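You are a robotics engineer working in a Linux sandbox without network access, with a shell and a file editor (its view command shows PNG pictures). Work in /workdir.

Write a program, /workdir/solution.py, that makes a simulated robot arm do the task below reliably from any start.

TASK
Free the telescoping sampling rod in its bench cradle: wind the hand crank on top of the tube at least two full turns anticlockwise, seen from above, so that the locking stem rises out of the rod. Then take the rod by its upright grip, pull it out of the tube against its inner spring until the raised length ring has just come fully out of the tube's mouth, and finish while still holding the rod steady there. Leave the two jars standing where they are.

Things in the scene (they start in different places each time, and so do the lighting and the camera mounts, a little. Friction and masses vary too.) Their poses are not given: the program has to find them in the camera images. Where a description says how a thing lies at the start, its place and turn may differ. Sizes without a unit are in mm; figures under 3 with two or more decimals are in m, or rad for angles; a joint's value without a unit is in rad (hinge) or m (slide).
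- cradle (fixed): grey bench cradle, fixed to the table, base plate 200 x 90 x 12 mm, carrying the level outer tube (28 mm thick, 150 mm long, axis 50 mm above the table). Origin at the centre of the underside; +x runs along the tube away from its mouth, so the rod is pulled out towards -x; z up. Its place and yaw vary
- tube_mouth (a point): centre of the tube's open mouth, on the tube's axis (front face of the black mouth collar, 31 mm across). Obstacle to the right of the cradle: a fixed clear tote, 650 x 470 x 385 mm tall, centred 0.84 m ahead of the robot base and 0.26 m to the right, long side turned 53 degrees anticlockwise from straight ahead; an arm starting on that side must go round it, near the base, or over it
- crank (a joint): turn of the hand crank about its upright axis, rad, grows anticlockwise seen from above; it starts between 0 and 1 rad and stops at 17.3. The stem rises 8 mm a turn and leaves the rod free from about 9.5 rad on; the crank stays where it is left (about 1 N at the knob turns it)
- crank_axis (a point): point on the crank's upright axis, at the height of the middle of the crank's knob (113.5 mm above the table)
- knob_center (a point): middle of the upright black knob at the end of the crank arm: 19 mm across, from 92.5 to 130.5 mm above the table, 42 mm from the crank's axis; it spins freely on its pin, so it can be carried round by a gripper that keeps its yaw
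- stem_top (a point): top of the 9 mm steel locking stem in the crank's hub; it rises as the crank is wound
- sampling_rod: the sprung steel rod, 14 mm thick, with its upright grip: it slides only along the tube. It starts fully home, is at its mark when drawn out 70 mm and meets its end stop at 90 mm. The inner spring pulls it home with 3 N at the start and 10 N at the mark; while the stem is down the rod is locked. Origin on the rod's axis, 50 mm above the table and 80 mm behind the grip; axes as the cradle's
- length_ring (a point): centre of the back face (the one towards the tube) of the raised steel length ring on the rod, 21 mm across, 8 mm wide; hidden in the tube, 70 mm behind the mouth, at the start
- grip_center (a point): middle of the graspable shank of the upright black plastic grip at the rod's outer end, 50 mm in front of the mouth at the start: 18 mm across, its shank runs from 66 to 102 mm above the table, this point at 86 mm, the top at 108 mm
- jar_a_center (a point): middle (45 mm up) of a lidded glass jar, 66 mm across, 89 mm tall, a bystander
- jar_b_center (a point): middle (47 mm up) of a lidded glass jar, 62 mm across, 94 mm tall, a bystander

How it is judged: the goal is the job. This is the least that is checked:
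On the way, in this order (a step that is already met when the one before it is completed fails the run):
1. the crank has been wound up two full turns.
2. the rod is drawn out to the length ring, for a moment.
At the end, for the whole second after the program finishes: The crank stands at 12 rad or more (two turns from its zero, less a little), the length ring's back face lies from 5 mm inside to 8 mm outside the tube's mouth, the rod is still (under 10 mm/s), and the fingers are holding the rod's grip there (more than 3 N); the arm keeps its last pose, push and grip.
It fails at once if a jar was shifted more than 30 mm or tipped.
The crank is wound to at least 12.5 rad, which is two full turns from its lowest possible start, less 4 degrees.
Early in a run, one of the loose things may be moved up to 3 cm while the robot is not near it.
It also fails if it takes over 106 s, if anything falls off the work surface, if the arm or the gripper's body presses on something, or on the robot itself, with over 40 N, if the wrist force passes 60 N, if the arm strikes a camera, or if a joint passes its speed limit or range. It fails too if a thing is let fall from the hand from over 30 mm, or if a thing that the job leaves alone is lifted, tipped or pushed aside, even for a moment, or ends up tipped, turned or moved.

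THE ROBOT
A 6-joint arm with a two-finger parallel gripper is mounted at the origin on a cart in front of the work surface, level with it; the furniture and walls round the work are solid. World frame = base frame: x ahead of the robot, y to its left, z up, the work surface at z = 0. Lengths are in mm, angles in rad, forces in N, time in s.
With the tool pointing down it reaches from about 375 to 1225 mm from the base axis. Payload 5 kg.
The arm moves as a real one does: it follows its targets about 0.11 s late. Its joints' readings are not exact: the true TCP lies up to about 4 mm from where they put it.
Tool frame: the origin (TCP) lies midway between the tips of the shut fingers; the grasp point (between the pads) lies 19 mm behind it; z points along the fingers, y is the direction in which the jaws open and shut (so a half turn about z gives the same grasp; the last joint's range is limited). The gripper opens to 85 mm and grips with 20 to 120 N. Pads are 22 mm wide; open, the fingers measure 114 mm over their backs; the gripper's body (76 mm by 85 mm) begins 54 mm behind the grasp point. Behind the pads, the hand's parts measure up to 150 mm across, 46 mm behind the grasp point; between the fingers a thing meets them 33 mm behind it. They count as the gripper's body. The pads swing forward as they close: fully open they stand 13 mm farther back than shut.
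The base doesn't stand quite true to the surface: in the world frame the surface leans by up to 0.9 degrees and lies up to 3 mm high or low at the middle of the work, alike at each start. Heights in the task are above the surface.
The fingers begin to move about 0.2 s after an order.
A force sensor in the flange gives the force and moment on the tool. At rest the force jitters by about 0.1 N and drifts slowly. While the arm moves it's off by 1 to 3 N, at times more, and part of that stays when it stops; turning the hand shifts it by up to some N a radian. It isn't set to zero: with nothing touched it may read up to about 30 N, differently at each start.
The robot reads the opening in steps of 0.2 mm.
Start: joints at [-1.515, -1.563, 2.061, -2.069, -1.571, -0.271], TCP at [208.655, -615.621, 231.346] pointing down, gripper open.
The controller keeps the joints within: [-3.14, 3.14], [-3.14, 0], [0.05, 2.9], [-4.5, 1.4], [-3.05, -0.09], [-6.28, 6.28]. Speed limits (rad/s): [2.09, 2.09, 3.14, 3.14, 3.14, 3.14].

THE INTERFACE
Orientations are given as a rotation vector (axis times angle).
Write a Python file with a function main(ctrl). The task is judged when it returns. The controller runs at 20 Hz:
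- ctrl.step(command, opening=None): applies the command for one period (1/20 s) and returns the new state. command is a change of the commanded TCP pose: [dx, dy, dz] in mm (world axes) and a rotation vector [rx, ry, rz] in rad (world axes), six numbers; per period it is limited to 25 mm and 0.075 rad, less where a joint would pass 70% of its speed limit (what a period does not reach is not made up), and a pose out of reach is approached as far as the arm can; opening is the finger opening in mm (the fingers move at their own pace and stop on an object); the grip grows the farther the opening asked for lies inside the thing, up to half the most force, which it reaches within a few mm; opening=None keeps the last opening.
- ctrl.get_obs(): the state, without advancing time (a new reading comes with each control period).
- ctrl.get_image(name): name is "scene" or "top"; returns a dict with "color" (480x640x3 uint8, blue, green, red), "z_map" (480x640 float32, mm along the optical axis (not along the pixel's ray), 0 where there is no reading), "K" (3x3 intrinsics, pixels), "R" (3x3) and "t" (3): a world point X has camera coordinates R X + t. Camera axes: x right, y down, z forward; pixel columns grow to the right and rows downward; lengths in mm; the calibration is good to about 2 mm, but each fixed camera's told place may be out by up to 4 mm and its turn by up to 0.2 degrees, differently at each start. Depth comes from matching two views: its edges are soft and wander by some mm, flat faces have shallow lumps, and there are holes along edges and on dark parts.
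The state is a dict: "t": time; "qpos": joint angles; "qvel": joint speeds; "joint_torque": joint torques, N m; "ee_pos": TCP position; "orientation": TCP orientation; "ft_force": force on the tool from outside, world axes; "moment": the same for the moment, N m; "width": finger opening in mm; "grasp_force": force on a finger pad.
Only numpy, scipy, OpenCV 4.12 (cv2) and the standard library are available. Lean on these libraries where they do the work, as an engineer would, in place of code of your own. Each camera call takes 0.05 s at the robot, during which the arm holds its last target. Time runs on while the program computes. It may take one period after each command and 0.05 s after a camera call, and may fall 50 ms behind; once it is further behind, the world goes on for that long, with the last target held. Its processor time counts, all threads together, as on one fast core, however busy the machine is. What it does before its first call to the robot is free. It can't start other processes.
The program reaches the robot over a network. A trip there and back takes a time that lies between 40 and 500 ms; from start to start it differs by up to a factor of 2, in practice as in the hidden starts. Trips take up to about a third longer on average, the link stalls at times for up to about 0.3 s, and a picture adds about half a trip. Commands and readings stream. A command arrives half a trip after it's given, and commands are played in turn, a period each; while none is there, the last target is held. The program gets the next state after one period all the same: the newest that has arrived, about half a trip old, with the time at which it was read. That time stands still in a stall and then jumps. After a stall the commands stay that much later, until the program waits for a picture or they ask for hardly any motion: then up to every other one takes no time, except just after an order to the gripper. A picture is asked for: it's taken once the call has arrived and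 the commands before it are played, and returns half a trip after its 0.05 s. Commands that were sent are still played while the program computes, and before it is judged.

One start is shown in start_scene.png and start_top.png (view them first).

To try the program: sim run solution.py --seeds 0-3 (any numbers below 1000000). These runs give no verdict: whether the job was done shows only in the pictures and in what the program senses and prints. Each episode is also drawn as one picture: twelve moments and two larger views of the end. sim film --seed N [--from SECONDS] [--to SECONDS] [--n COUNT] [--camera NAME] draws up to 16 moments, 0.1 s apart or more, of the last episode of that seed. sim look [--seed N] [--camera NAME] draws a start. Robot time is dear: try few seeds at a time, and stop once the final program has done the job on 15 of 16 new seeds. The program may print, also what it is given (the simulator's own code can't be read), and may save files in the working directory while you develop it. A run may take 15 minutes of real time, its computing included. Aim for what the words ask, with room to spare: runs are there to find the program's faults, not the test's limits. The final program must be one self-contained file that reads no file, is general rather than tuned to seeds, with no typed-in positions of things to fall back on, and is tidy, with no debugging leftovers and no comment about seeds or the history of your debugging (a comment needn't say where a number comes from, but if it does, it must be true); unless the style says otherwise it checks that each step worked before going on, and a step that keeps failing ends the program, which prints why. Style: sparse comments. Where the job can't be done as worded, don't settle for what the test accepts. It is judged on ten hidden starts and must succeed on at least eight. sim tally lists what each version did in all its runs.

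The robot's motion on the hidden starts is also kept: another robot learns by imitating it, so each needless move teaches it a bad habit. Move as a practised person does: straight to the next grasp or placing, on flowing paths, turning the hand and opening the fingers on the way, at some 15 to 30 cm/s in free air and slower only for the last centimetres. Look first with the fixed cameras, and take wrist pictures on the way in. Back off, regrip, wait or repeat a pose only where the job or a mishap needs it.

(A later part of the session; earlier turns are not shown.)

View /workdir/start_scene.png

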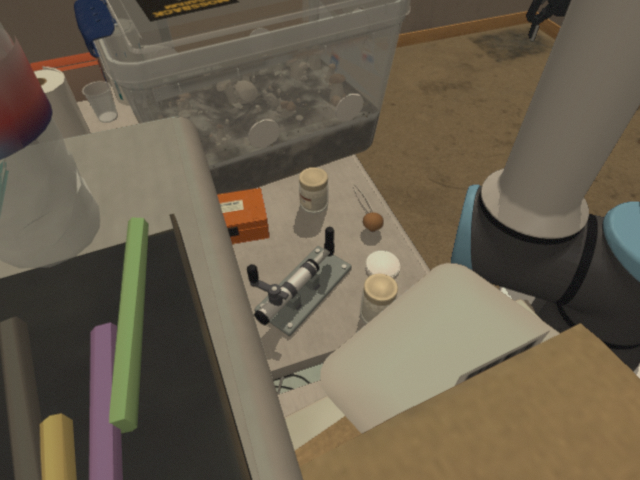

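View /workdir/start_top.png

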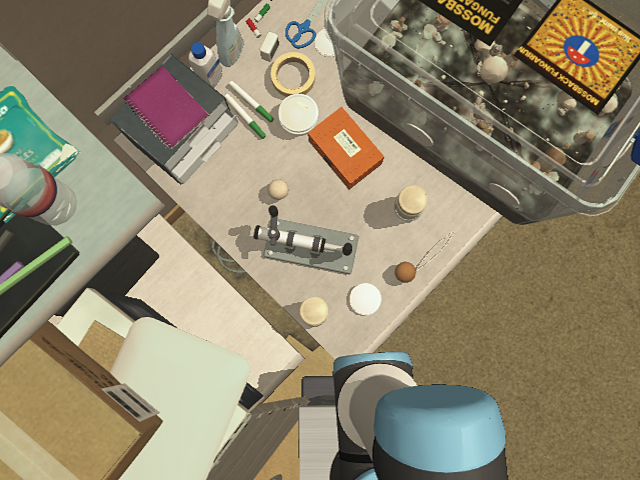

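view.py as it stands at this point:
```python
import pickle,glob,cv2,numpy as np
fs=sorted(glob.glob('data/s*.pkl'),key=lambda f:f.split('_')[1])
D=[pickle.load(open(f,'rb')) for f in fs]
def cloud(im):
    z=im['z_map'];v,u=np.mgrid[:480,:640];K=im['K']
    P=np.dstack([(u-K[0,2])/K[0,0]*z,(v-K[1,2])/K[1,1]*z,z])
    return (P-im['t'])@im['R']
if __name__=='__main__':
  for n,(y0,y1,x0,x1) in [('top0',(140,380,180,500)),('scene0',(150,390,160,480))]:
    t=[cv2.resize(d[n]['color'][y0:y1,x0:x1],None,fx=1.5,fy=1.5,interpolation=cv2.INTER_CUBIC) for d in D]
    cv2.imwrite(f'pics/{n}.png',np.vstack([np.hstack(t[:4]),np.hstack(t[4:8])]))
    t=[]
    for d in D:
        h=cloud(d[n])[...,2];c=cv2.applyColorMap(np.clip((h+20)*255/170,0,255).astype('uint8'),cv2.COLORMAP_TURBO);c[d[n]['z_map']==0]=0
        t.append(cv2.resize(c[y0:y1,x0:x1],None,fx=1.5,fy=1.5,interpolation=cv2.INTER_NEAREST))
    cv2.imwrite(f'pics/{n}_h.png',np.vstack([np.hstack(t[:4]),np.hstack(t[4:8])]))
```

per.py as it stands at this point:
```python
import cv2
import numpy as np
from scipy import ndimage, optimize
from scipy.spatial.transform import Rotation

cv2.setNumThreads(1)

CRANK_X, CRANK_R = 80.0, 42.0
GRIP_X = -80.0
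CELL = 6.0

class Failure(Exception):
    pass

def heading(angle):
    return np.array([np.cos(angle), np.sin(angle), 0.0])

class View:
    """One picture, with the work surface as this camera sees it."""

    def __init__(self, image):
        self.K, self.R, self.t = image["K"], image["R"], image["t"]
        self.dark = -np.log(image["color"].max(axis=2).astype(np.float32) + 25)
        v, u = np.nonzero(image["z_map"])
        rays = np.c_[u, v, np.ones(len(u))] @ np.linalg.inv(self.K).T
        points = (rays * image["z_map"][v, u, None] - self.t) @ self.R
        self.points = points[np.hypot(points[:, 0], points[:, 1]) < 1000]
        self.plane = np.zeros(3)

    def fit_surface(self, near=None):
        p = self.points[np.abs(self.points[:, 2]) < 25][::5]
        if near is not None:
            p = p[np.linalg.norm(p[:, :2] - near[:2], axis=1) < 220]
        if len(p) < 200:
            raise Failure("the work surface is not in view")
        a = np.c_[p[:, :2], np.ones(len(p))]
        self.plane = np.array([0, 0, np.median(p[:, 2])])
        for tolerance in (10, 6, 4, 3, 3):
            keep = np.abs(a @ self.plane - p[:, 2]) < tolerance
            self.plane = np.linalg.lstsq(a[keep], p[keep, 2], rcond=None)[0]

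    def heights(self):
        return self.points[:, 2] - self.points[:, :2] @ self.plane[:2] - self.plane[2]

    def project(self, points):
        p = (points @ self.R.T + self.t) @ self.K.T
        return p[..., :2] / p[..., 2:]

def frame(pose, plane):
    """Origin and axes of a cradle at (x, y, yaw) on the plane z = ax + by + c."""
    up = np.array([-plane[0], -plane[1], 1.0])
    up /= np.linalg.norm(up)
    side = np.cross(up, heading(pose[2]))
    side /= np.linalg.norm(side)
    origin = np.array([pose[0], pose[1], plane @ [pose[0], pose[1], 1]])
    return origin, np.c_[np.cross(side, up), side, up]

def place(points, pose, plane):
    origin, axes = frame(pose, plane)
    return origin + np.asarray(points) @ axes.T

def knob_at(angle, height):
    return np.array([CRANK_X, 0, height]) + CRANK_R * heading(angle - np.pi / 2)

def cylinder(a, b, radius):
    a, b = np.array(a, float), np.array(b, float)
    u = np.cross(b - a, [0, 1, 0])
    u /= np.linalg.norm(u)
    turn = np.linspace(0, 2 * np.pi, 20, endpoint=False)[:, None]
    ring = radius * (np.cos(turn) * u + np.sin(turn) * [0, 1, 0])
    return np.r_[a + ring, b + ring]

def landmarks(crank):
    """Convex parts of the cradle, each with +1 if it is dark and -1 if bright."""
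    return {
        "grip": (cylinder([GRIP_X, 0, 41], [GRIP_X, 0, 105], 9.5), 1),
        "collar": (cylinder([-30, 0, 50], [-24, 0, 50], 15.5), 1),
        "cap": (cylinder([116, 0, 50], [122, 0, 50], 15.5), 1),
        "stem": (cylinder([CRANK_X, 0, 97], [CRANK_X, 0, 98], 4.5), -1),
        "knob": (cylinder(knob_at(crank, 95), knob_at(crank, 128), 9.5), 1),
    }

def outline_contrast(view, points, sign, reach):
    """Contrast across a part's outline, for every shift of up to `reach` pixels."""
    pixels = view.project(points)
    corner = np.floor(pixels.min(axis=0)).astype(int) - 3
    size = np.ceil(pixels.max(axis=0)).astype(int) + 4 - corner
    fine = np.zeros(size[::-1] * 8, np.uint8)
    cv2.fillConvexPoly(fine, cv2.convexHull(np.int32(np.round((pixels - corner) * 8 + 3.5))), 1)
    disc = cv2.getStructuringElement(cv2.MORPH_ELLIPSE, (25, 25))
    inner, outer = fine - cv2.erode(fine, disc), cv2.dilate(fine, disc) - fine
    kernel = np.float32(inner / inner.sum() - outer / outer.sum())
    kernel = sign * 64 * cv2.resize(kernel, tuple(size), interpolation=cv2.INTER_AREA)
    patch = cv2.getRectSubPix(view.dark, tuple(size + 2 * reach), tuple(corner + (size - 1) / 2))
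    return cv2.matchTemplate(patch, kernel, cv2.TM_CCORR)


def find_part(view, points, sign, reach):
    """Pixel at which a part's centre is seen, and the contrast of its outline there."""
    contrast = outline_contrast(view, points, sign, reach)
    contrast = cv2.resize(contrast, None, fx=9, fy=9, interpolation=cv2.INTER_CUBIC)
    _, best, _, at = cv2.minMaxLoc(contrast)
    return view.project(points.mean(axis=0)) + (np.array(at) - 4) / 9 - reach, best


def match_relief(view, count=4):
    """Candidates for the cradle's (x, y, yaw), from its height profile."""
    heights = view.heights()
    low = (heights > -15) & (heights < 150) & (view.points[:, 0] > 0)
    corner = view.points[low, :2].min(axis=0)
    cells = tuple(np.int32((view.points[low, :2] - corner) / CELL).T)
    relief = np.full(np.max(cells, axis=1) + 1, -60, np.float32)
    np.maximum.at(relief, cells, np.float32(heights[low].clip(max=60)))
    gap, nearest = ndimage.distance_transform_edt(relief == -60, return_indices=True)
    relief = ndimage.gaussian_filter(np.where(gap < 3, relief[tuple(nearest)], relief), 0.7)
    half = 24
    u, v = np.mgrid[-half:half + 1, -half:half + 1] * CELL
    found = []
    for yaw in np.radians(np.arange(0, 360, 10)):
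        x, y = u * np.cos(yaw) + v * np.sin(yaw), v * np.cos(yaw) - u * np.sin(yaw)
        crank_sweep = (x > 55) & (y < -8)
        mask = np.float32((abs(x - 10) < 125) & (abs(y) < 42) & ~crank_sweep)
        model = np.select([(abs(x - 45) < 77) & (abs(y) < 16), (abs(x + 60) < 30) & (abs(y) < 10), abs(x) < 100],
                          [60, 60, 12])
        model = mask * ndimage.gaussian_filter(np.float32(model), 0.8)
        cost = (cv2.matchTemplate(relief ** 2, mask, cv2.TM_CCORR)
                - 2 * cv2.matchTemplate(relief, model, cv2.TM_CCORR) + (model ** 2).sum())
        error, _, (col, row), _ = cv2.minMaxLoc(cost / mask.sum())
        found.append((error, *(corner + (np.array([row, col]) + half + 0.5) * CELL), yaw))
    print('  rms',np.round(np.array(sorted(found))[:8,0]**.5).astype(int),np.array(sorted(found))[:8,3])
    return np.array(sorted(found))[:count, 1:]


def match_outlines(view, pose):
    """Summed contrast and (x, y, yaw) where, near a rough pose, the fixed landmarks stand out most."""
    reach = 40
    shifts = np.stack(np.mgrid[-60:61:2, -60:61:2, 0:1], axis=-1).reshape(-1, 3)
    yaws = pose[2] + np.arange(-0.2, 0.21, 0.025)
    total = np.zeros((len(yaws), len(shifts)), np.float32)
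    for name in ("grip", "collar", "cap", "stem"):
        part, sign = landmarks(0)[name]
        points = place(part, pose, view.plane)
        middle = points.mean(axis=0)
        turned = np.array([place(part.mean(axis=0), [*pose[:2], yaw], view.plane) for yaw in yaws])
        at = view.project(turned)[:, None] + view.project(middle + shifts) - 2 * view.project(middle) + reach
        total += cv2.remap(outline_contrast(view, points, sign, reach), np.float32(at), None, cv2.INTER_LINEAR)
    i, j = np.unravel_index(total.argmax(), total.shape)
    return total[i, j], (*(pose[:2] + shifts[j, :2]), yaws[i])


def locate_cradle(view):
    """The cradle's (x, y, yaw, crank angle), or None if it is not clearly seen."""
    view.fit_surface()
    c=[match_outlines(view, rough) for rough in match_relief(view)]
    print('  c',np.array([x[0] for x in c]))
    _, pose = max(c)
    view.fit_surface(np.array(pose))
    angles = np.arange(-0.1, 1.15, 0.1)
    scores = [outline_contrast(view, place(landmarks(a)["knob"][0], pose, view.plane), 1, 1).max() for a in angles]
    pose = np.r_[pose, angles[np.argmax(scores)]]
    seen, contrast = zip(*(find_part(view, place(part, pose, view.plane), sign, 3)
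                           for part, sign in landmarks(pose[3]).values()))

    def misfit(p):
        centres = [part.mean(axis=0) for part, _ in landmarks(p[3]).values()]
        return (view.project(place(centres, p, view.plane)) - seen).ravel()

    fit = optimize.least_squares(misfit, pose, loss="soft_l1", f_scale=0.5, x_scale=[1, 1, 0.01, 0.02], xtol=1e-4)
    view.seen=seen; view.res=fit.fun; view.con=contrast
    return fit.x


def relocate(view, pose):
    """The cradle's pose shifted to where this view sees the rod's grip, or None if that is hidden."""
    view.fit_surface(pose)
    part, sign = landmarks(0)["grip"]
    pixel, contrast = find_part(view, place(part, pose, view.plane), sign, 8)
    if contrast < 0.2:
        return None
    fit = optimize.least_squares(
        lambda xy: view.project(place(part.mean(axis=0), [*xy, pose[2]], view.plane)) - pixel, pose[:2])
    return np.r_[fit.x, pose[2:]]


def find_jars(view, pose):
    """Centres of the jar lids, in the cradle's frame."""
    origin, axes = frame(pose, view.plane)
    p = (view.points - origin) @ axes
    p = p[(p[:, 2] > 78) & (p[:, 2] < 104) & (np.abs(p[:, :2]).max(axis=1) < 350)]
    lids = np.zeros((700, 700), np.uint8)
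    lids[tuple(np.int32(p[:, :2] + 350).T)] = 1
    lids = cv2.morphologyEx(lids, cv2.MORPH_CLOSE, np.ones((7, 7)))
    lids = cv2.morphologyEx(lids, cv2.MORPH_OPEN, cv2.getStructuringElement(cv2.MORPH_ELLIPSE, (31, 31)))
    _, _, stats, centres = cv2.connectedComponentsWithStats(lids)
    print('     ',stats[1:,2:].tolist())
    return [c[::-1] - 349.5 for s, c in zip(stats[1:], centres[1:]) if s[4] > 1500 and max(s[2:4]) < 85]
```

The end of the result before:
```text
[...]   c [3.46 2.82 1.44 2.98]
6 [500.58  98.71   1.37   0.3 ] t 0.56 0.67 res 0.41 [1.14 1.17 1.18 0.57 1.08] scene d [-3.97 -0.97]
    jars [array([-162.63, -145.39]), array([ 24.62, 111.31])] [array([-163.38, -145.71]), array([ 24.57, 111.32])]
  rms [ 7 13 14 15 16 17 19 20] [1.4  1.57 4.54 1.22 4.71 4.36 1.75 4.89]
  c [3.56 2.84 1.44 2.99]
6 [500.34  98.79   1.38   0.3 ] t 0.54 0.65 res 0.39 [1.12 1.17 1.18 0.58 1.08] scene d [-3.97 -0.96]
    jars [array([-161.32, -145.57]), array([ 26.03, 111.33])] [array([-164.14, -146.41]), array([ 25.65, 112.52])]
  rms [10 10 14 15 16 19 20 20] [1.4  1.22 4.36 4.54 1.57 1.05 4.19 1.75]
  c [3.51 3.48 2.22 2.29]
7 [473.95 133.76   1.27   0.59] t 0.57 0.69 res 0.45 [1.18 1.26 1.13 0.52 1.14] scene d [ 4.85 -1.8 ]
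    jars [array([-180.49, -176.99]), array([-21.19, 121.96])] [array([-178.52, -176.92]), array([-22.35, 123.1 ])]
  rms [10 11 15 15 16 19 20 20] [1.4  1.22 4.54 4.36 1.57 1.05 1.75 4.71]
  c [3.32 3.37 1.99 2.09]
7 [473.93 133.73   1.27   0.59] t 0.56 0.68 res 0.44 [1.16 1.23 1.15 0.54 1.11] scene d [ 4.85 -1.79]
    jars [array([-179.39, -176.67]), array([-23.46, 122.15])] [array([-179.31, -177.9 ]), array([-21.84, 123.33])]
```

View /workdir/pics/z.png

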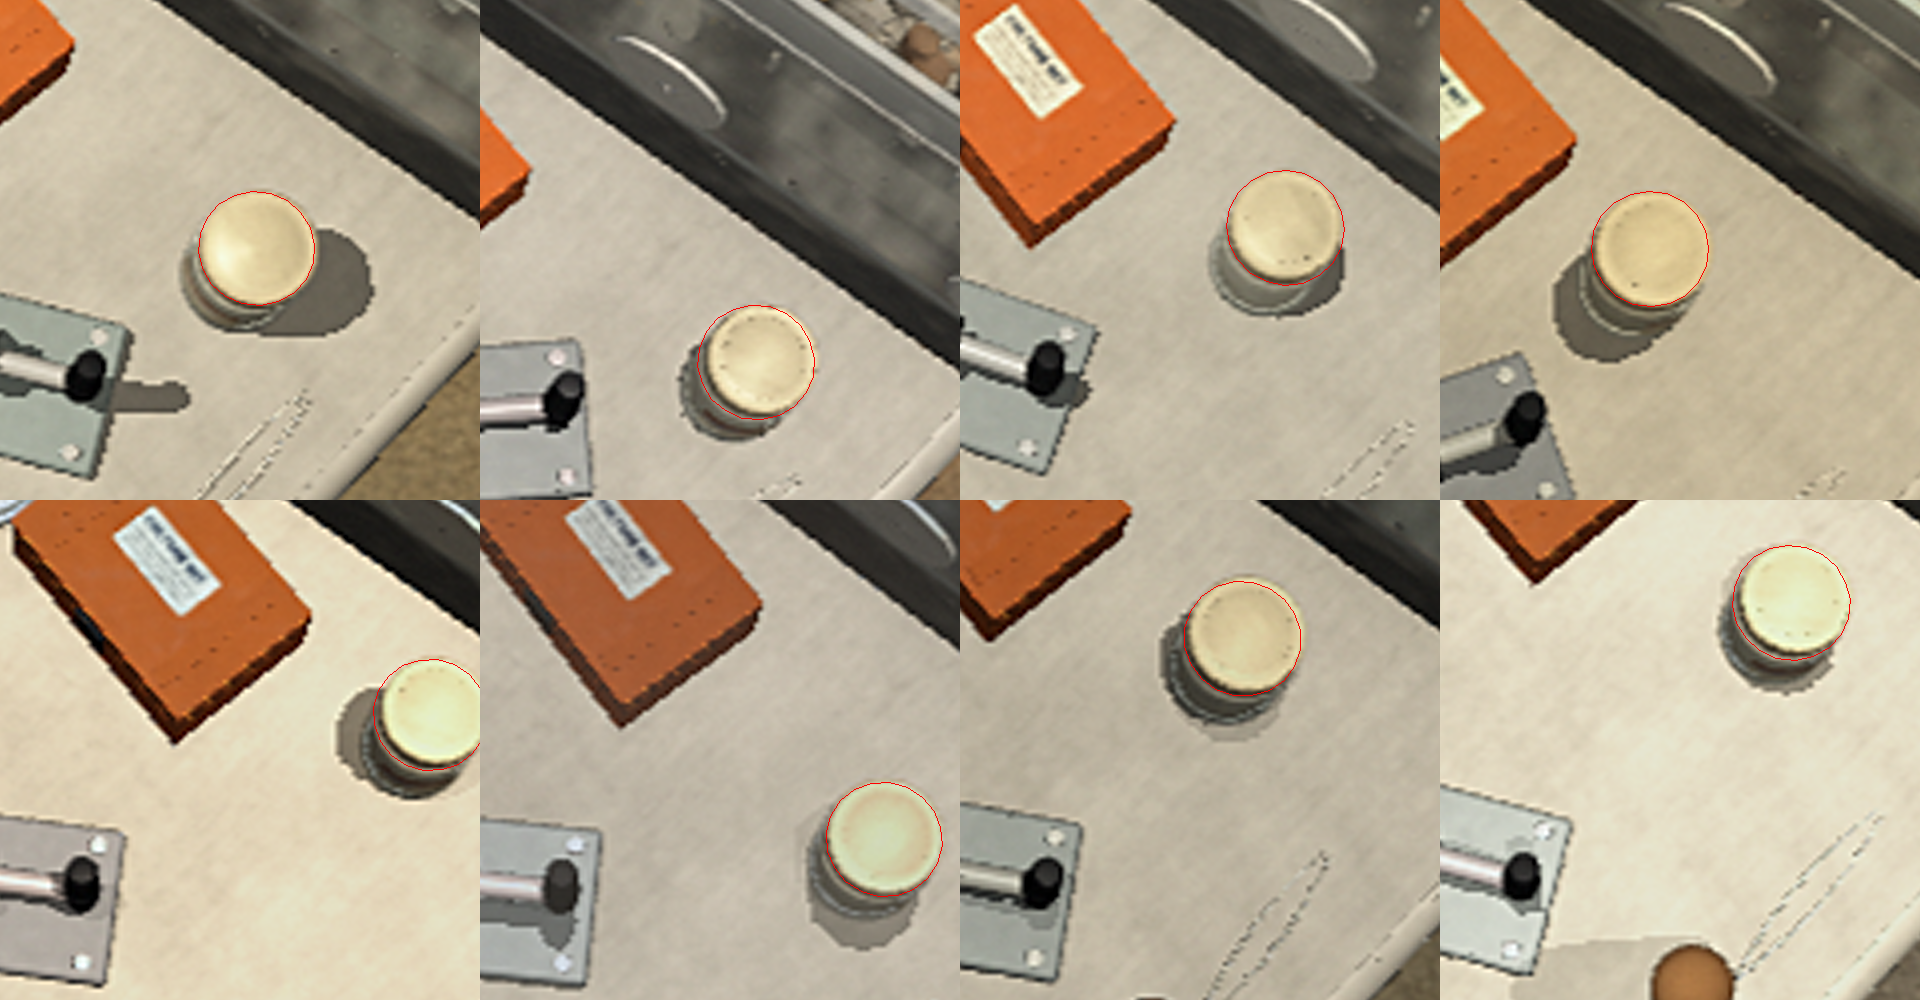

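```bash
cd /workdir; cat > v5.py <<'E'
from view import *
P=np.vstack([cloud(d[n])[d[n]['z_map']>0] for d in D[:4] for n in ['top0','scene0']])
P=P[(P[:,0]>300)&(P[:,0]<750)&(P[:,1]>150)&(P[:,1]<600)&(P[:,2]>150)]
out=[]
for a,b in [((1,-1,600),(0,-1,750)),((1,-1,600),(2,-1,600)),((0,1,-300),(2,-1,600))]:
    H=np.zeros((450,450))
    c=(P[:,a[0]]*a[1]+a[2]).astype(int);r=(P[:,b[0]]*b[1]+b[2]).astype(int);k=(r>=0)&(r<450)&(c>=0)&(c<450)
    if b[0]==0:k&=P[:,2]>440
    np.add.at(H,(r[k],c[k]),1)
    im=cv2.applyColorMap(np.clip(np.log1p(H)*90,0,255).astype('uint8'),cv2.COLORMAP_HOT)
    for g in range(0,450,50): im[g,:]=(90,90,0);im[:,g]=(90,90,0)
    out.append(im)
cv2.imwrite('pics/z.png',cv2.resize(np.hstack(out),None,fx=1.4,fy=1.4))
E
python3 v5.py; sim look --seed 4 --camera foo
```

View /workdir/pics/z.png

```text
refused: cameras: scene, top
```

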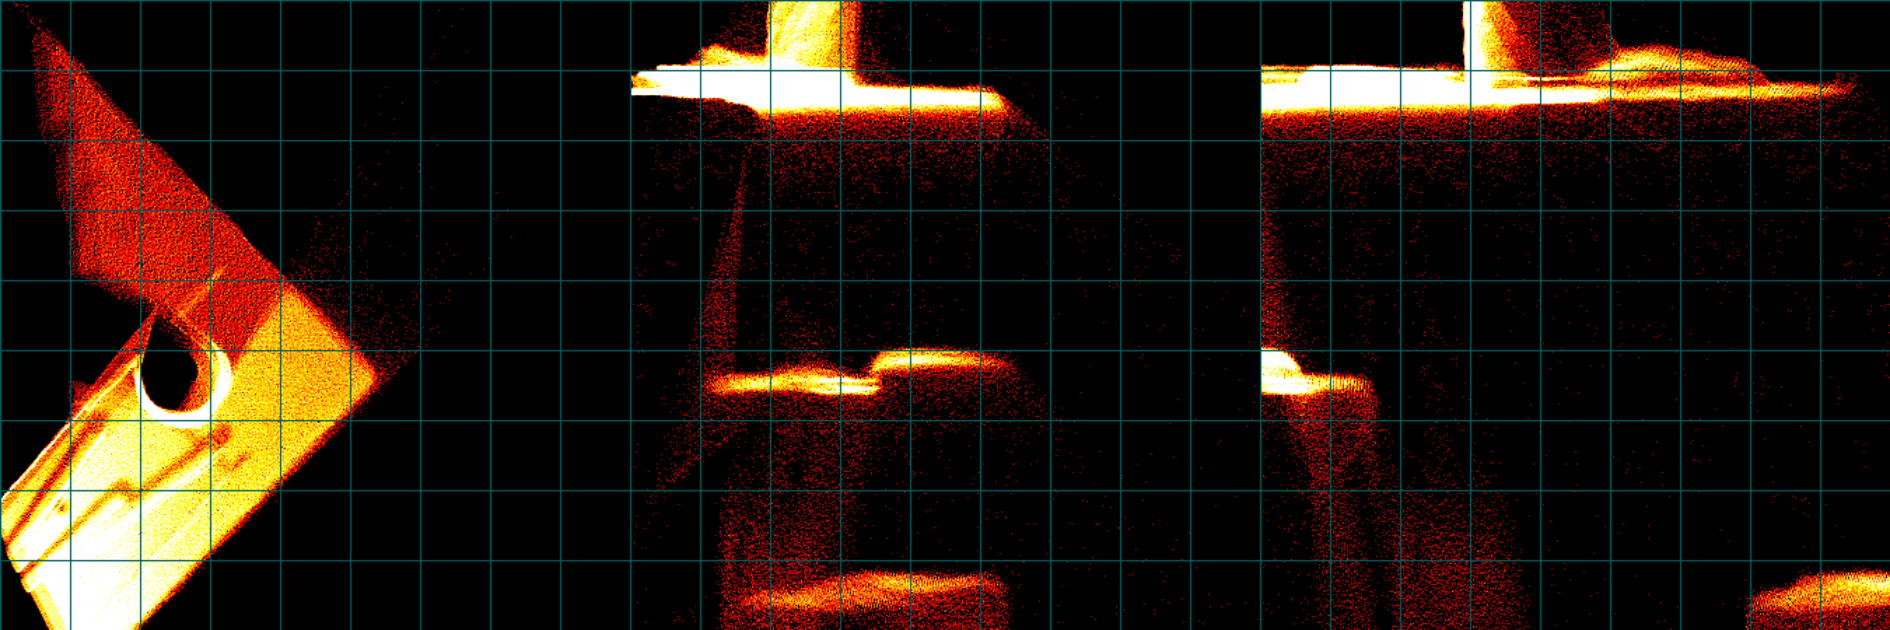

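```bash
cd /workdir; sed -i '/print(/d' per.py; sed -i 's/    c=\[match_outlines.*//; s/    _, pose = max(c)/    _, pose = max(match_outlines(view, rough) for rough in match_relief(view))/' per.py
cat > arm.py <<'E'

DT = 0.05
UP = np.array([0.0, 0.0, 1.0])
TOTE_CENTRE, TOTE_SIZE, TOTE_YAW = np.array([840.0, -260.0, 0.0]), (650.0, 470.0), np.radians(53)

class Arm:
    def __init__(self, ctrl):
        self.ctrl = ctrl
        self.state = ctrl.get_obs()
        self.target = np.array(self.state["ee_pos"], float)
        self.turn = Rotation.from_rotvec(self.state["orientation"])
        self.zero = np.array(self.state["ft_force"])
        self.log=[];self.op=85

    @property
    def force(self):
        return self.state["ft_force"] - self.zero

    def step(self, target=None, turn=None, opening=None):
        target = self.target if target is None else target
        turn = self.turn if turn is None else turn
        self.state = self.ctrl.step(np.r_[target - self.target, (turn * self.turn.inv()).as_rotvec()], opening)
        self.target, self.turn = np.array(target), turn
        s=self.state
        if opening is not None:self.op=opening
        self.log.append(np.r_[s['t'],self.target,s['ee_pos'],self.force,s['moment'],self.op,s['width'],s['grasp_force']])

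    def facing(self, jaws, up):
        """Tool pointing down with its jaws along `jaws`, whichever way round is nearer."""
        jaws = jaws * np.sign(jaws @ self.turn.as_matrix()[:, 1])
        return Rotation.from_matrix(np.c_[np.cross(jaws, -up), jaws, -up])

    def travel(self, corners, blends, turn, opening, speed=280.0):
        start = self.turn
        swing = (turn * start.inv()).as_rotvec()
        path = timed_path([self.target, *corners], blends, speed)
        for i, point in enumerate(path):
            share = min(1, (i + 1) / (0.75 * len(path)))
            self.step(point, Rotation.from_rotvec(swing * share ** 2 * (3 - 2 * share)) * start, opening)


def timed_path(points, blends, speed, accel=700.0):
    """One point per period along a polyline with rounded corners, slow for the last centimetres."""
    points = np.array(points)
    s = np.linspace(0, 1, 30)[:, None]
    line = [points[:1]]
    for before, corner, after, blend in zip(points, points[1:], points[2:], blends):
        a, b = (corner + (p - corner) * min(0.49, blend / np.linalg.norm(p - corner)) for p in (before, after))
        line.append((1 - s) ** 2 * a + 2 * s * (1 - s) * corner + s ** 2 * b)
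    line = np.vstack(line + [points[-1:]])
    along = np.r_[0, np.cumsum(np.linalg.norm(np.diff(line, axis=0), axis=1))]
    s, ds = np.linspace(0, along[-1], int(along[-1]) + 3, retstep=True)
    line = interpolate.make_interp_spline(along, line, k=1)(s)
    bend = ndimage.uniform_filter1d(np.linalg.norm(np.gradient(np.gradient(line, ds, axis=0), ds, axis=0), axis=1), 7)
    limit = np.minimum.reduce([np.full_like(s, speed), np.sqrt(accel / (bend + 1e-6)), 30 + 3 * (s[-1] - s)]) ** 2
    limit[[0, -1]] = 0
    ramp = 2 * accel * s
    limit = np.minimum.accumulate(limit - ramp) + ramp
    limit = np.minimum.accumulate((limit + ramp)[::-1])[::-1] - ramp
    v = np.sqrt(limit.clip(0))
    t = np.r_[0, np.cumsum(2 * ds / (v[1:] + v[:-1]))]
    return interpolate.make_interp_spline(t, line, k=1)(np.linspace(0, t[-1], int(t[-1] / DT) + 2)[1:])


def round_tote(start, goal):
    """Waypoint between the robot's base and the tote's nearest corner."""
    corner = TOTE_CENTRE - TOTE_SIZE[0] / 2 * heading(TOTE_YAW) + TOTE_SIZE[1] / 2 * heading(TOTE_YAW + np.pi / 2)
    return corner * (1 - 160 / np.linalg.norm(corner)) + UP * (start[2] + goal[2]) / 2
E
cat > e1.py <<'E'

def main(ctrl):
    top,scene=View(ctrl.get_image('top')),View(ctrl.get_image('scene'))
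    p=locate_cradle(top);q=relocate(scene,p);print(p,q)
    pose=(p+q)/2;plane=(top.plane+scene.plane)/2
    o,A=frame(pose,plane);up=A[:,2]
    arm=Arm(ctrl)
    try:
        k=place(knob_at(pose[3],105),pose,plane);rad=A@heading(pose[3]-np.pi/2)
        hov=k+up*55
        arm.travel([round_tote(arm.target,hov),hov,k],[200,22],arm.facing(rad,up),45)
        for i in range(14):arm.step()
        arm.zero=arm.state['ft_force'].copy();print('settled',len(arm.log),rad)
        w=36
        while w>14 and abs(arm.force@rad)<12:
            w-=.4;arm.step(opening=w)
        for i in range(12):arm.step()
        print('comply',len(arm.log))
        for i in range(70):
            if abs(arm.force@rad)<6 and w>14:w-=.3
            arm.step(arm.target+rad*np.clip(arm.force@rad*.01,-.2,.2),opening=w)
        print('probe',len(arm.log))
        for d in (1,-1,-1,1):
            arm.step(arm.target+rad*d*.7)
            for i in range(12):arm.step()
        print('crank',len(arm.log))
        c=arm.target-42*rad;a=pose[3];om=0
        while a<pose[3]+2*np.pi and np.linalg.norm(arm.force)<30:
            om=min(1.2,om+.1);a+=om*DT;arm.step(c+42*A@heading(a-np.pi/2))
        for i in range(12):arm.step()
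        ims={n:ctrl.get_image(n) for n in('top','scene')}
        cv2.imwrite('/workdir/pics/mid.png',np.hstack([i['color'] for i in ims.values()]))
    finally:
        np.savez('/workdir/e1.npz',log=arm.log,rad=rad,c=c,A=A)
E
sed -i 's/from scipy import ndimage/from scipy import interpolate, ndimage/' per.py
cat per.py arm.py e1.py > x.py; sim run x.py --seeds 1; python3 -c "
import numpy as np
np.set_printoptions(precision=2,suppress=True,linewidth=170,threshold=100000)
d=np.load('e1.npz');L=d['log'];r=d['rad'];t=np.cross([0,0,1],r);c=d['c']
for i,l in enumerate(L):
  if i>60 and i%2==0:print(i,np.array([l[0],(l[1:4]-c)@r,(l[4:7]-c)@r,l[3],l[6],np.linalg.norm((l[4:7]-c)[:2]),l[7:10]@r,l[7:10]@t,l[9],l[12],*l[13:]]))
"
```

```text
seed 1: ran (23.15 s, 0.08 s of it while the program computed)
  peaks (forces smoothed over 0.04 s; joint_speed as a share of its limit): {'wrist_N': 17.68, 'joint_speed': 0.34}
  printed:
    [5.05114697e+02 7.91737394e+01 1.88017792e+00 3.13326524e-01] [5.09435949e+02 7.70713270e+01 1.88017792e+00 3.13326524e-01]
    settled 94 [0.81218955 0.58318582 0.01557028]
    comply 162
    probe 232
    crank 284
seed 1 drawn, picture: /workdir/pics/film_9_1.png
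1 run
62 [  3.81  16.29 -63.59 159.28 166.65  94.3    0.82  -0.13  -0.25  -0.02  45.    45.07   0.  ]
64 [  3.92  30.74 -38.17 157.26 164.36  65.49   0.32   1.25  -1.64  -0.02  45.    45.07   0.  ]
66 [  4.    39.17 -18.61 150.99 162.6   44.58   1.25   0.91  -1.18  -0.01  45.    45.07   0.  ]
68 [  4.1   43.     3.62 139.48 160.57  25.99   1.57   1.03  -0.43  -0.02  45.    45.07   0.  ]
70 [  4.22  43.23  23.94 127.17 158.28  26.38   1.58   0.32   0.13  -0.02  45.    45.07   0.  ]
72 [  4.32  43.23  35.17 118.02 153.78  34.82   2.16   0.02   0.58  -0.02  45.    45.07   0.  ]
74 [  4.41  43.23  40.91 111.25 145.62  40.27   1.86   1.01   1.83  -0.02  45.    45.07   0.  ]
76 [  4.52  43.23  42.98 106.23 132.62  42.49   2.12   0.42   0.13  -0.02  45.    45.07   0.  ]
78 [  4.6   43.23  43.15 102.67 123.75  42.8    1.52  -0.29   0.62  -0.02  45.    45.07   0.  ]
80 [  4.7   43.23  43.16 101.85 115.5   42.95   1.21  -0.37  -0.67  -0.01  45.    45.07   0.  ]
82 [  4.81  43.23  43.18 101.85 109.01  43.07   1.68   0.29   0.45  -0.01  45.    45.07   0.  ]
84 [  4.92  43.23  43.17 101.85 104.31  43.13   1.02   0.41  -0.44  -0.02  45.    45.07   0.  ]
86 [  5.01  43.23  43.14 101.85 102.3   43.13   1.02   0.22  -0.08  -0.01  45.    45.07   0.  ]
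88 [  5.12  43.23  43.2  101.85 101.86  43.19   1.49   0.19   0.55  -0.02  45.    45.07   0.  ]
90 [  5.2   43.23  43.22 101.85 101.83  43.22   1.51   0.34   0.46  -0.02  45.    45.07   0.  ]
92 [  5.32  43.23  43.24 101.85 101.84  43.23   1.5    0.28   0.8   -0.02  45.    45.07   0.  ]
94 [  5.38  43.23  43.24 101.85 101.84  43.23  -0.08  -0.08   0.19  -0.01  35.6   45.07   0.  ]
96 [  5.51  43.23  43.24 101.85 101.84  43.23  -0.04  -0.18   0.02  -0.02  34.8   45.07   0.  ]
98 [  5.6   43.23  43.24 101.85 101.84  43.23  -0.15  -0.01   0.05  -0.02  34.    45.07   0.  ]
100 [  5.7   43.23  43.24 101.85 101.84  43.23  -0.04  -0.16  -0.04  -0.01  33.2   45.07   0.  ]
102 [  5.82  43.23  43.24 101.85 101.84  43.23  -0.07  -0.12  -0.11  -0.02  32.4   42.62   0.  ]
104 [  5.9   43.23  43.24 101.85 101.84  43.23  -0.08  -0.07   0.06  -0.02  31.6   35.08   0.  ]
106 [  6.01  43.23  43.24 101.85 101.84  43.23  -0.11  -0.02  -0.05  -0.02  30.8   34.41   0.  ]
108 [  6.11  43.23  43.24 101.85 101.85  43.24  -0.21   0.01   0.12  -0.02  30.    33.52   0.  ]
110 [  6.21  43.23  43.24 101.85 101.84  43.23  -0.12  -0.07   0.15  -0.02  29.2   32.86   0.  ]
112 [  6.3   43.23  43.24 101.85 101.84  43.23  -0.15  -0.11  -0.04  -0.02  28.4   31.97   0.  ]
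114 [  6.38  43.23  43.24 101.85 101.84  43.23  -0.21   0.07  -0.08  -0.02  27.6   31.3    0.  ]
116 [  6.52  43.23  43.24 101.85 101.84  43.23  -0.35   0.02   0.05  -0.01  26.8   30.41   0.  ]
118 [  6.62  43.23  43.24 101.85 101.84  43.23  -0.27  -0.03   0.11  -0.02  26.    29.53   0.  ]
120 [  6.68  43.23  43.23 101.85 101.84  43.23  -0.2   -0.03  -0.11  -0.02  25.2   28.86   0.  ]
122 [  6.76  43.23  43.24 101.85 101.84  43.23  -0.15   0.11   0.12  -0.01  24.4   28.42   0.  ]
124 [  6.9   43.23  43.24 101.85 101.84  43.23  -0.23   0.03   0.05  -0.02  23.6   27.31   0.  ]
126 [  7.    43.23  43.24 101.85 101.84  43.23  -0.12   0.03   0.03  -0.02  22.8   26.42   0.  ]
128 [  7.1   43.23  43.24 101.85 101.84  43.23  -0.18  -0.1   -0.04  -0.02  22.    25.53   0.  ]
130 [  7.22  43.23  43.24 101.85 101.84  43.23   0.02   0.18   0.16  -0.02  21.2   24.86   0.  ]
132 [  7.29  43.23  43.24 101.85 101.84  43.23  -0.17  -0.13   0.12  -0.02  20.4   23.98   0.  ]
134 [  7.4   43.23  43.24 101.85 101.84  43.23  -0.04  -0.11   0.03  -0.02  19.6   23.31   0.  ]
136 [  7.5   43.23  43.24 101.85 101.84  43.23  -0.15   0.08   0.16  -0.02  18.8   22.42   0.  ]
138 [  7.61  43.23  43.24 101.85 101.84  43.23  -0.18   0.07   0.12  -0.02  18.    21.53   0.  ]
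140 [  7.72  43.23  43.15 101.85 101.8   43.15  -2.    -0.03   1.44  -0.02  17.2   20.87   0.94]
142 [  7.81  43.23  43.   101.85 101.74  43.    -5.35  -0.14   3.56  -0.03  16.4   19.98   2.7 ]
144 [  7.91  43.23  42.83 101.85 101.67  42.82  -9.    -0.38   5.69  -0.04  15.6   19.31   4.49]
146 [  8.02  43.23  42.72 101.85 101.66  42.72 -11.1   -0.28   8.16  -0.05  14.8   18.65  12.09]
148 [  8.09  43.23  42.72 101.85 101.68  42.71 -11.88   0.03   9.61  -0.05  14.    18.2   26.16]
150 [  8.2   43.23  42.72 101.85 101.71  42.72 -12.19   0.44  10.48  -0.05  13.6   17.76  42.48]
152 [  8.32  43.23  42.73 101.85 101.75  42.73 -13.09   0.5   11.42  -0.05  13.6   17.32  58.35]
154 [  8.42  43.23  42.73 101.85 101.75  42.73 -12.89   0.38  11.51  -0.06  13.6   17.32  58.33]
156 [  8.52  43.23  42.73 101.85 101.75  42.72 -13.01   0.49  11.57  -0.06  13.6   17.32  58.33]
158 [  8.62  43.23  42.73 101.85 101.75  42.73 -12.96   0.43  11.44  -0.05  13.6   17.32  58.33]
160 [  8.7   43.23  42.73 101.85 101.75  42.73 -12.9    0.55  11.46  -0.05  13.6   17.32  58.33]
162 [  8.81  43.11  42.73 101.85 101.75  42.72 -12.71   0.54  11.47  -0.06  13.6   17.32  58.33]
164 [  8.92  42.85  42.73 101.84 101.75  42.73 -12.94   0.56  11.37  -0.06  13.6   17.32  58.33]
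166 [  9.01  42.59  42.73 101.84 101.75  42.73 -12.97   0.45  11.49  -0.06  13.6   17.32  58.33]
168 [  9.09  42.33  42.71 101.83 101.75  42.71 -12.57   0.42  11.27  -0.05  13.6   17.32  58.3 ]
170 [  9.16  42.08  42.64 101.83 101.78  42.64 -11.17   0.05  10.69  -0.05  13.6   17.32  58.26]
172 [  9.31  41.89  42.44 101.83 101.89  42.44  -6.02   0.39   7.37  -0.03  13.6   17.32  58.32]
174 [  9.42  41.79  42.33 101.82 101.96  42.32  -3.13   0.55   5.68  -0.02  13.6   17.32  58.36]
176 [  9.51  41.74  42.23 101.82 102.02  42.23  -0.88   0.47   4.32  -0.01  13.6   17.32  58.39]
178 [  9.62  41.74  42.15 101.82 102.06  42.15   1.32   0.78   3.31  -0.01  13.6   17.32  58.41]
180 [  9.71  41.76  42.12 101.82 102.08  42.11   2.17   0.74   2.68  -0.01  13.6   17.32  58.43]
182 [  9.79  41.81  42.1  101.83 102.1   42.09   2.54   0.67   2.5    0.    13.6   17.32  58.43]
184 [  9.89  41.86  42.1  101.83 102.1   42.09   2.76   0.58   2.37  -0.    13.6   17.32  58.44]
186 [ 10.    41.91  42.11 101.83 102.1   42.1    2.44   0.8    2.34   0.    13.6   17.32  58.45]
188 [ 10.07  41.96  42.12 101.83 102.09  42.11   2.16   0.7    2.62  -0.    13.6   17.32  58.46]
190 [ 10.18  42.    42.14 101.83 102.08  42.13   1.76   0.78   2.96  -0.    13.6   17.32  58.48]
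192 [ 10.32  42.04  42.18 101.83 102.07  42.17   1.04   0.57   3.28  -0.    13.6   17.32  58.51]
194 [ 10.41  42.05  42.19 101.83 102.06  42.19   0.64   0.75   3.69  -0.    13.6   17.32  58.53]
196 [ 10.5   42.06  42.21 101.83 102.05  42.2    0.16   0.7    3.92  -0.    13.6   17.32  58.55]
198 [ 10.6   42.07  42.22 101.83 102.04  42.21  -0.09   0.52   4.06  -0.01  13.6   17.32  58.56]
200 [ 10.71  42.06  42.23 101.83 102.03  42.22  -0.3    0.61   4.15  -0.01  13.6   17.32  58.6 ]
202 [ 10.81  42.06  42.24 101.83 102.03  42.23  -0.69   0.65   4.27  -0.02  13.6   17.32  58.62]
204 [ 10.92  42.05  42.24 101.83 102.03  42.23  -0.54   0.59   4.19  -0.01  13.6   17.32  58.63]
206 [ 10.99  42.04  42.24 101.83 102.03  42.23  -0.4    0.45   4.2   -0.01  13.6   17.32  58.63]
208 [ 11.11  42.03  42.23 101.83 102.03  42.22  -0.29   0.62   4.36  -0.02  13.6   17.32  58.63]
210 [ 11.21  42.02  42.23 101.83 102.03  42.22  -0.42   0.49   4.28  -0.01  13.6   17.32  58.63]
212 [ 11.32  42.02  42.22 101.83 102.04  42.22  -0.23   0.41   4.24  -0.01  13.6   17.32  58.63]
214 [ 11.41  42.01  42.22 101.83 102.04  42.21  -0.19   0.29   3.82  -0.01  13.6   17.32  58.63]
216 [ 11.51  42.01  42.22 101.83 102.04  42.21  -0.12   0.23   3.94  -0.01  13.6   17.32  58.62]
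218 [ 11.62  42.01  42.21 101.83 102.04  42.21  -0.16   0.39   3.79  -0.01  13.6   17.32  58.62]
220 [ 11.72  42.    42.21 101.83 102.04  42.2   -0.11   0.14   3.84  -0.01  13.6   17.32  58.62]
222 [ 11.81  42.    42.21 101.83 102.04  42.2   -0.12   0.28   3.68  -0.01  13.6   17.32  58.62]
224 [ 11.89  42.    42.21 101.83 102.05  42.2    0.09   0.03   3.78  -0.    13.6   17.32  58.62]
226 [ 11.96  42.    42.21 101.83 102.05  42.2   -0.07   0.2    3.88  -0.01  13.6   17.32  58.62]
228 [ 12.06  42.    42.21 101.83 102.04  42.2    0.01   0.23   3.94  -0.01  13.6   17.32  58.62]
230 [ 12.21  42.    42.21 101.83 102.05  42.2   -0.     0.3    3.77  -0.02  13.6   17.32  58.62]
232 [ 12.31  42.7   42.21 101.84 102.05  42.2    0.07   0.2    3.71  -0.01  13.6   17.32  58.62]
234 [ 12.41  42.7   42.21 101.84 102.05  42.2   -0.1    0.16   3.85  -0.01  13.6   17.32  58.62]
236 [ 12.52  42.7   42.2  101.84 102.05  42.2   -0.01   0.21   3.83  -0.01  13.6   17.32  58.62]
238 [ 12.62  42.7   42.42 101.84 101.96  42.41  -4.95   0.19   6.42  -0.03  13.6   17.32  58.99]
240 [ 12.69  42.7   42.49 101.84 101.9   42.48  -6.88   0.66   8.13  -0.03  13.6   17.32  59.2 ]
242 [ 12.78  42.7   42.5  101.84 101.88  42.5   -7.43   0.65   8.22  -0.04  13.6   17.32  59.25]
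244 [ 12.9   42.7   42.5  101.84 101.88  42.5   -7.29   0.59   8.27  -0.04  13.6   17.32  59.25]
246 [ 12.97  42.    42.5  101.83 101.88  42.5   -7.4    0.35   8.09  -0.04  13.6   17.32  59.25]
248 [ 13.11  42.    42.5  101.83 101.88  42.5   -7.41   0.61   8.29  -0.04  13.6   17.32  59.25]
250 [ 13.21  42.    42.43 101.83 101.89  42.42  -6.02   0.63   8.19  -0.03  13.6   17.32  59.23]
252 [ 13.29  42.    42.26 101.83 102.    42.25  -1.11   0.32   4.69  -0.02  13.6   17.32  58.84]
254 [ 13.42  42.    42.2  101.83 102.05  42.2    0.08   0.1    3.57  -0.01  13.6   17.32  58.71]
256 [ 13.51  42.    42.2  101.83 102.05  42.2    0.16   0.18   3.75  -0.01  13.6   17.32  58.71]
258 [ 13.59  41.3   42.2  101.82 102.05  42.19   0.29  -0.11   3.74  -0.01  13.6   17.32  58.71]
260 [ 13.68  41.3   42.2  101.82 102.05  42.2    0.3    0.05   3.43  -0.01  13.6   17.32  58.71]
262 [ 13.81  41.3   42.2  101.82 102.05  42.19   0.47   0.05   3.4   -0.02  13.6   17.32  58.71]
264 [ 13.9   41.3   41.99 101.82 102.15  41.98   5.6    0.8    0.77  -0.    13.6   17.32  58.5 ]
266 [ 14.    41.3   41.92 101.82 102.21  41.91   7.37   0.63  -0.75   0.01  13.6   17.32  58.5 ]
268 [ 14.12  41.3   41.91 101.82 102.21  41.9    7.43   0.61  -1.01   0.01  13.6   17.32  58.51]
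270 [ 14.22  41.3   41.91 101.82 102.21  41.9    7.49   0.62  -1.18   0.01  13.6   17.32  58.51]
272 [ 14.26  42.    41.91 101.83 102.21  41.9    7.34   0.55  -0.92   0.01  13.6   17.32  58.51]
274 [ 14.4   42.    41.91 101.83 102.21  41.9    7.49   0.75  -0.94   0.01  13.6   17.32  58.51]
276 [ 14.52  42.    42.05 101.83 102.17  42.04   4.11   1.05   0.34   0.    13.6   17.32  58.62]
278 [ 14.59  42.    42.17 101.83 102.08  42.17   1.28   1.15   2.75  -0.    13.6   17.32  59.01]
280 [ 14.7   42.    42.21 101.83 102.05  42.2    0.52   1.05   3.57  -0.01  13.6   17.32  59.11]
282 [ 14.78  42.    42.21 101.83 102.05  42.2    0.21   1.07   3.72  -0.01  13.6   17.32  59.11]
284 [ 14.91  42.    42.21 101.83 102.05  42.2    0.18   1.19   3.61  -0.01  13.6   17.32  59.11]
286 [ 15.    41.98  42.21 101.83 102.05  42.2    0.28   1.08   3.51  -0.01  13.6   17.32  59.11]
288 [ 15.11  41.88  42.21 101.84 102.05  42.2    0.24   1.04   3.42  -0.01  13.6   17.32  59.11]
290 [ 15.22  41.59  42.21 101.85 102.06  42.2    0.02  -0.82   2.54  -0.01  13.6   17.32  59.05]
292 [ 15.32  40.94  42.2  101.86 102.07  42.2    0.39  -1.07   1.73  -0.02  13.6   17.32  59.04]
294 [ 15.41  39.73  42.15 101.86 102.08  42.19   0.43  -1.69   2.16  -0.01  13.6   17.32  59.03]
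296 [ 15.47  37.82  42.06 101.86 102.09  42.19   0.02  -2.05   1.78  -0.03  13.6   17.32  59.03]
298 [ 15.59  35.36  41.59 101.84 102.11  42.17   0.42  -1.5    1.06  -0.02  13.6   17.32  59.01]
300 [ 15.72  32.39  40.44 101.82 102.13  42.14   1.82  -1.13   0.69  -0.01  13.6   17.32  59.  ]
302 [ 15.82  28.96  38.92 101.78 102.14  42.12   2.1   -0.74   0.1   -0.01  13.6   17.32  59.  ]
304 [ 15.92  25.11  36.78 101.74 102.14  42.11   2.96  -0.27   0.76  -0.01  13.6   17.32  58.96]
306 [ 15.99  20.9   34.79 101.69 102.12  42.09   2.26  -0.35   1.15  -0.01  13.6   17.32  58.94]
308 [ 16.12  16.39  30.86 101.63 102.09  42.07   2.63   0.18   0.87   0.01  13.6   17.32  58.92]
310 [ 16.18  11.64  28.47 101.57 102.07  42.06   2.64   1.86   1.77  -0.01  13.6   17.32  58.94]
312 [ 16.32   6.72  23.16 101.49 102.01  42.03   3.67   1.74   2.43   0.01  13.6   17.32  59.01]
314 [ 16.41   1.71  19.14 101.42 101.96  41.96   2.58   1.39   2.53   0.    13.6   17.32  59.03]
316 [ 16.52  -3.32  14.13 101.34 101.89  41.94   1.89   2.53   3.15   0.    13.6   17.32  59.08]
318 [ 16.57  -8.31  11.33 101.26 101.86  41.93   2.43   2.67   3.34   0.01  13.6   17.32  59.12]
320 [ 16.72 -13.18   4.31 101.18 101.74  41.91   1.62   3.75   4.38   0.02  13.6   17.32  59.22]
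322 [ 16.82 -17.86  -0.72 101.09 101.66  41.89   1.25   4.45   4.65   0.01  13.6   17.32  59.31]
324 [ 16.87 -22.28  -3.23 101.01 101.62  41.88   1.69   4.31   4.89   0.02  13.6   17.32  59.35]
326 [ 17.02 -26.38 -10.66 100.93 101.5   41.84   0.04   4.76   7.07   0.01  13.6   17.32  59.52]
328 [ 17.12 -30.11 -15.45 100.86 101.41  41.82  -0.61   5.69   7.66   0.01  13.6   17.32  59.66]
330 [ 17.2  -33.39 -19.26 100.79 101.33  41.81  -1.27   6.44   8.13   0.01  13.6   17.32  59.76]
332 [ 17.32 -36.2  -24.28 100.72 101.23  41.8   -2.55   5.77   9.29   0.01  13.6   17.32  59.91]
334 [ 17.41 -38.49 -27.89 100.66 101.15  41.8   -4.48   6.28  10.84  -0.01  13.6   17.32  60.02]
336 [ 17.49 -40.23 -30.88 100.61 101.08  41.79  -4.86   5.99  11.92  -0.01  13.6   17.32  60.12]
338 [ 17.6  -41.38 -34.29 100.57 101.02  41.77  -5.89   6.05  13.21  -0.01  13.6   17.32  60.23]
340 [ 17.72 -41.94 -37.32 100.53 100.94  41.78  -6.6    5.87  13.35  -0.02  13.6   17.32  60.31]
342 [ 17.81 -41.9  -39.2  100.51 100.89  41.8   -8.53   4.71  14.24  -0.03  13.6   17.32  60.34]
344 [ 17.92 -41.26 -40.79 100.49 100.85  41.82  -8.91   3.48  13.83  -0.03  13.6   17.32  60.35]
346 [ 18.02 -40.02 -41.64 100.48 100.82  41.85  -9.78   2.68  13.59  -0.04  13.6   17.32  60.33]
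348 [ 18.09 -38.2  -41.87 100.49 100.81  41.87  -9.41   0.86  13.12  -0.04  13.6   17.32  60.32]
350 [ 18.22 -35.84 -41.49 100.5  100.81  41.91  -9.76  -0.27  12.57  -0.06  13.6   17.32  60.23]
352 [ 18.31 -32.96 -40.62 100.53 100.79  41.95  -8.85  -1.07  10.55  -0.05  13.6   17.32  60.11]
354 [ 18.4  -29.61 -39.25 100.56 100.79  41.99  -7.56  -1.87   9.21  -0.06  13.6   17.32  59.91]
356 [ 18.47 -25.83 -37.95 100.6  100.81  42.02  -7.46  -1.93   8.94  -0.05  13.6   17.32  59.81]
358 [ 18.62 -21.68 -34.14 100.65 100.85  42.06  -5.7   -2.22   7.14  -0.05  13.6   17.32  59.59]
360 [ 18.7  -17.22 -31.54 100.71 100.88  42.09  -5.05  -2.63   6.65  -0.05  13.6   17.32  59.51]
362 [ 18.82 -12.51 -27.35 100.77 100.93  42.08  -4.49  -2.46   5.55  -0.05  13.6   17.32  59.41]
364 [ 18.9   -7.62 -24.04 100.84 100.96  42.1   -3.6   -2.35   5.7   -0.04  13.6   17.32  59.37]
366 [ 19.02  -2.62 -19.03 100.92 101.01  42.12  -3.01  -1.41   4.71  -0.03  13.6   17.32  59.32]
368 [ 19.12   2.42 -14.43 100.99 101.06  42.13  -2.76  -1.17   4.11  -0.04  13.6   17.32  59.29]
370 [ 19.19   7.42 -10.84 101.07 101.1   42.15  -2.39  -1.07   4.32  -0.04  13.6   17.32  59.27]
372 [ 19.31  12.32  -5.09 101.16 101.17  42.16  -1.5   -1.36   3.85  -0.03  13.6   17.32  59.24]
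374 [ 19.39  17.03  -0.93 101.24 101.22  42.16  -1.89  -1.96   3.62  -0.03  13.6   17.32  59.23]
376 [ 19.5   21.51   4.52 101.32 101.35  42.18  -1.9   -0.53   4.68  -0.03  13.6   17.32  59.25]
378 [ 19.61  25.67   9.89 101.4  101.41  42.19  -2.07  -0.2    4.63  -0.03  13.6   17.32  59.29]
380 [ 19.72  29.47  15.09 101.48 101.48  42.18  -2.45  -0.07   4.42  -0.02  13.6   17.32  59.29]
382 [ 19.82  32.84  19.66 101.55 101.55  42.18  -1.83  -1.     4.36  -0.02  13.6   17.32  59.28]
384 [ 19.91  35.74  23.61 101.62 101.62  42.17  -1.48  -0.47   4.37  -0.02  13.6   17.32  59.27]
386 [ 20.    38.12  27.27 101.68 101.68  42.17  -1.92  -0.59   3.85  -0.02  13.6   17.32  59.25]
388 [ 20.1   39.96  30.9  101.73 101.75  42.16  -1.73  -0.36   3.13  -0.03  13.6   17.32  59.23]
390 [ 20.22  41.22  34.57 101.77 101.83  42.16  -1.89  -0.55   3.57  -0.03  13.6   17.32  59.21]
392 [ 20.32  41.89  37.2  101.81 101.89  42.16  -1.41  -1.48   2.51  -0.03  13.6   17.32  59.19]
394 [ 20.37  41.95  38.31 101.84 101.92  42.15  -1.06  -1.63   3.    -0.02  13.6   17.32  59.18]
396 [ 20.5   41.95  40.61 101.84 102.    42.15  -0.4   -1.89   2.32  -0.03  13.6   17.32  59.17]
398 [ 20.59  41.95  41.6  101.84 102.04  42.15  -0.57  -2.53   2.3   -0.03  13.6   17.32  59.16]
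400 [ 20.66  41.95  42.01 101.84 102.07  42.15  -0.29  -2.52   1.78  -0.02  13.6   17.32  59.14]
402 [ 20.81  41.95  42.16 101.84 102.08  42.17  -0.51  -1.65   2.32  -0.03  13.6   17.32  59.1 ]
404 [ 20.91  41.95  42.16 101.84 102.07  42.18  -0.77  -1.71   1.86  -0.03  13.6   17.32  59.1 ]
406 [ 21.01  41.95  42.16 101.84 102.07  42.19  -0.61  -1.64   1.94  -0.02  13.6   17.32  59.1 ]
```

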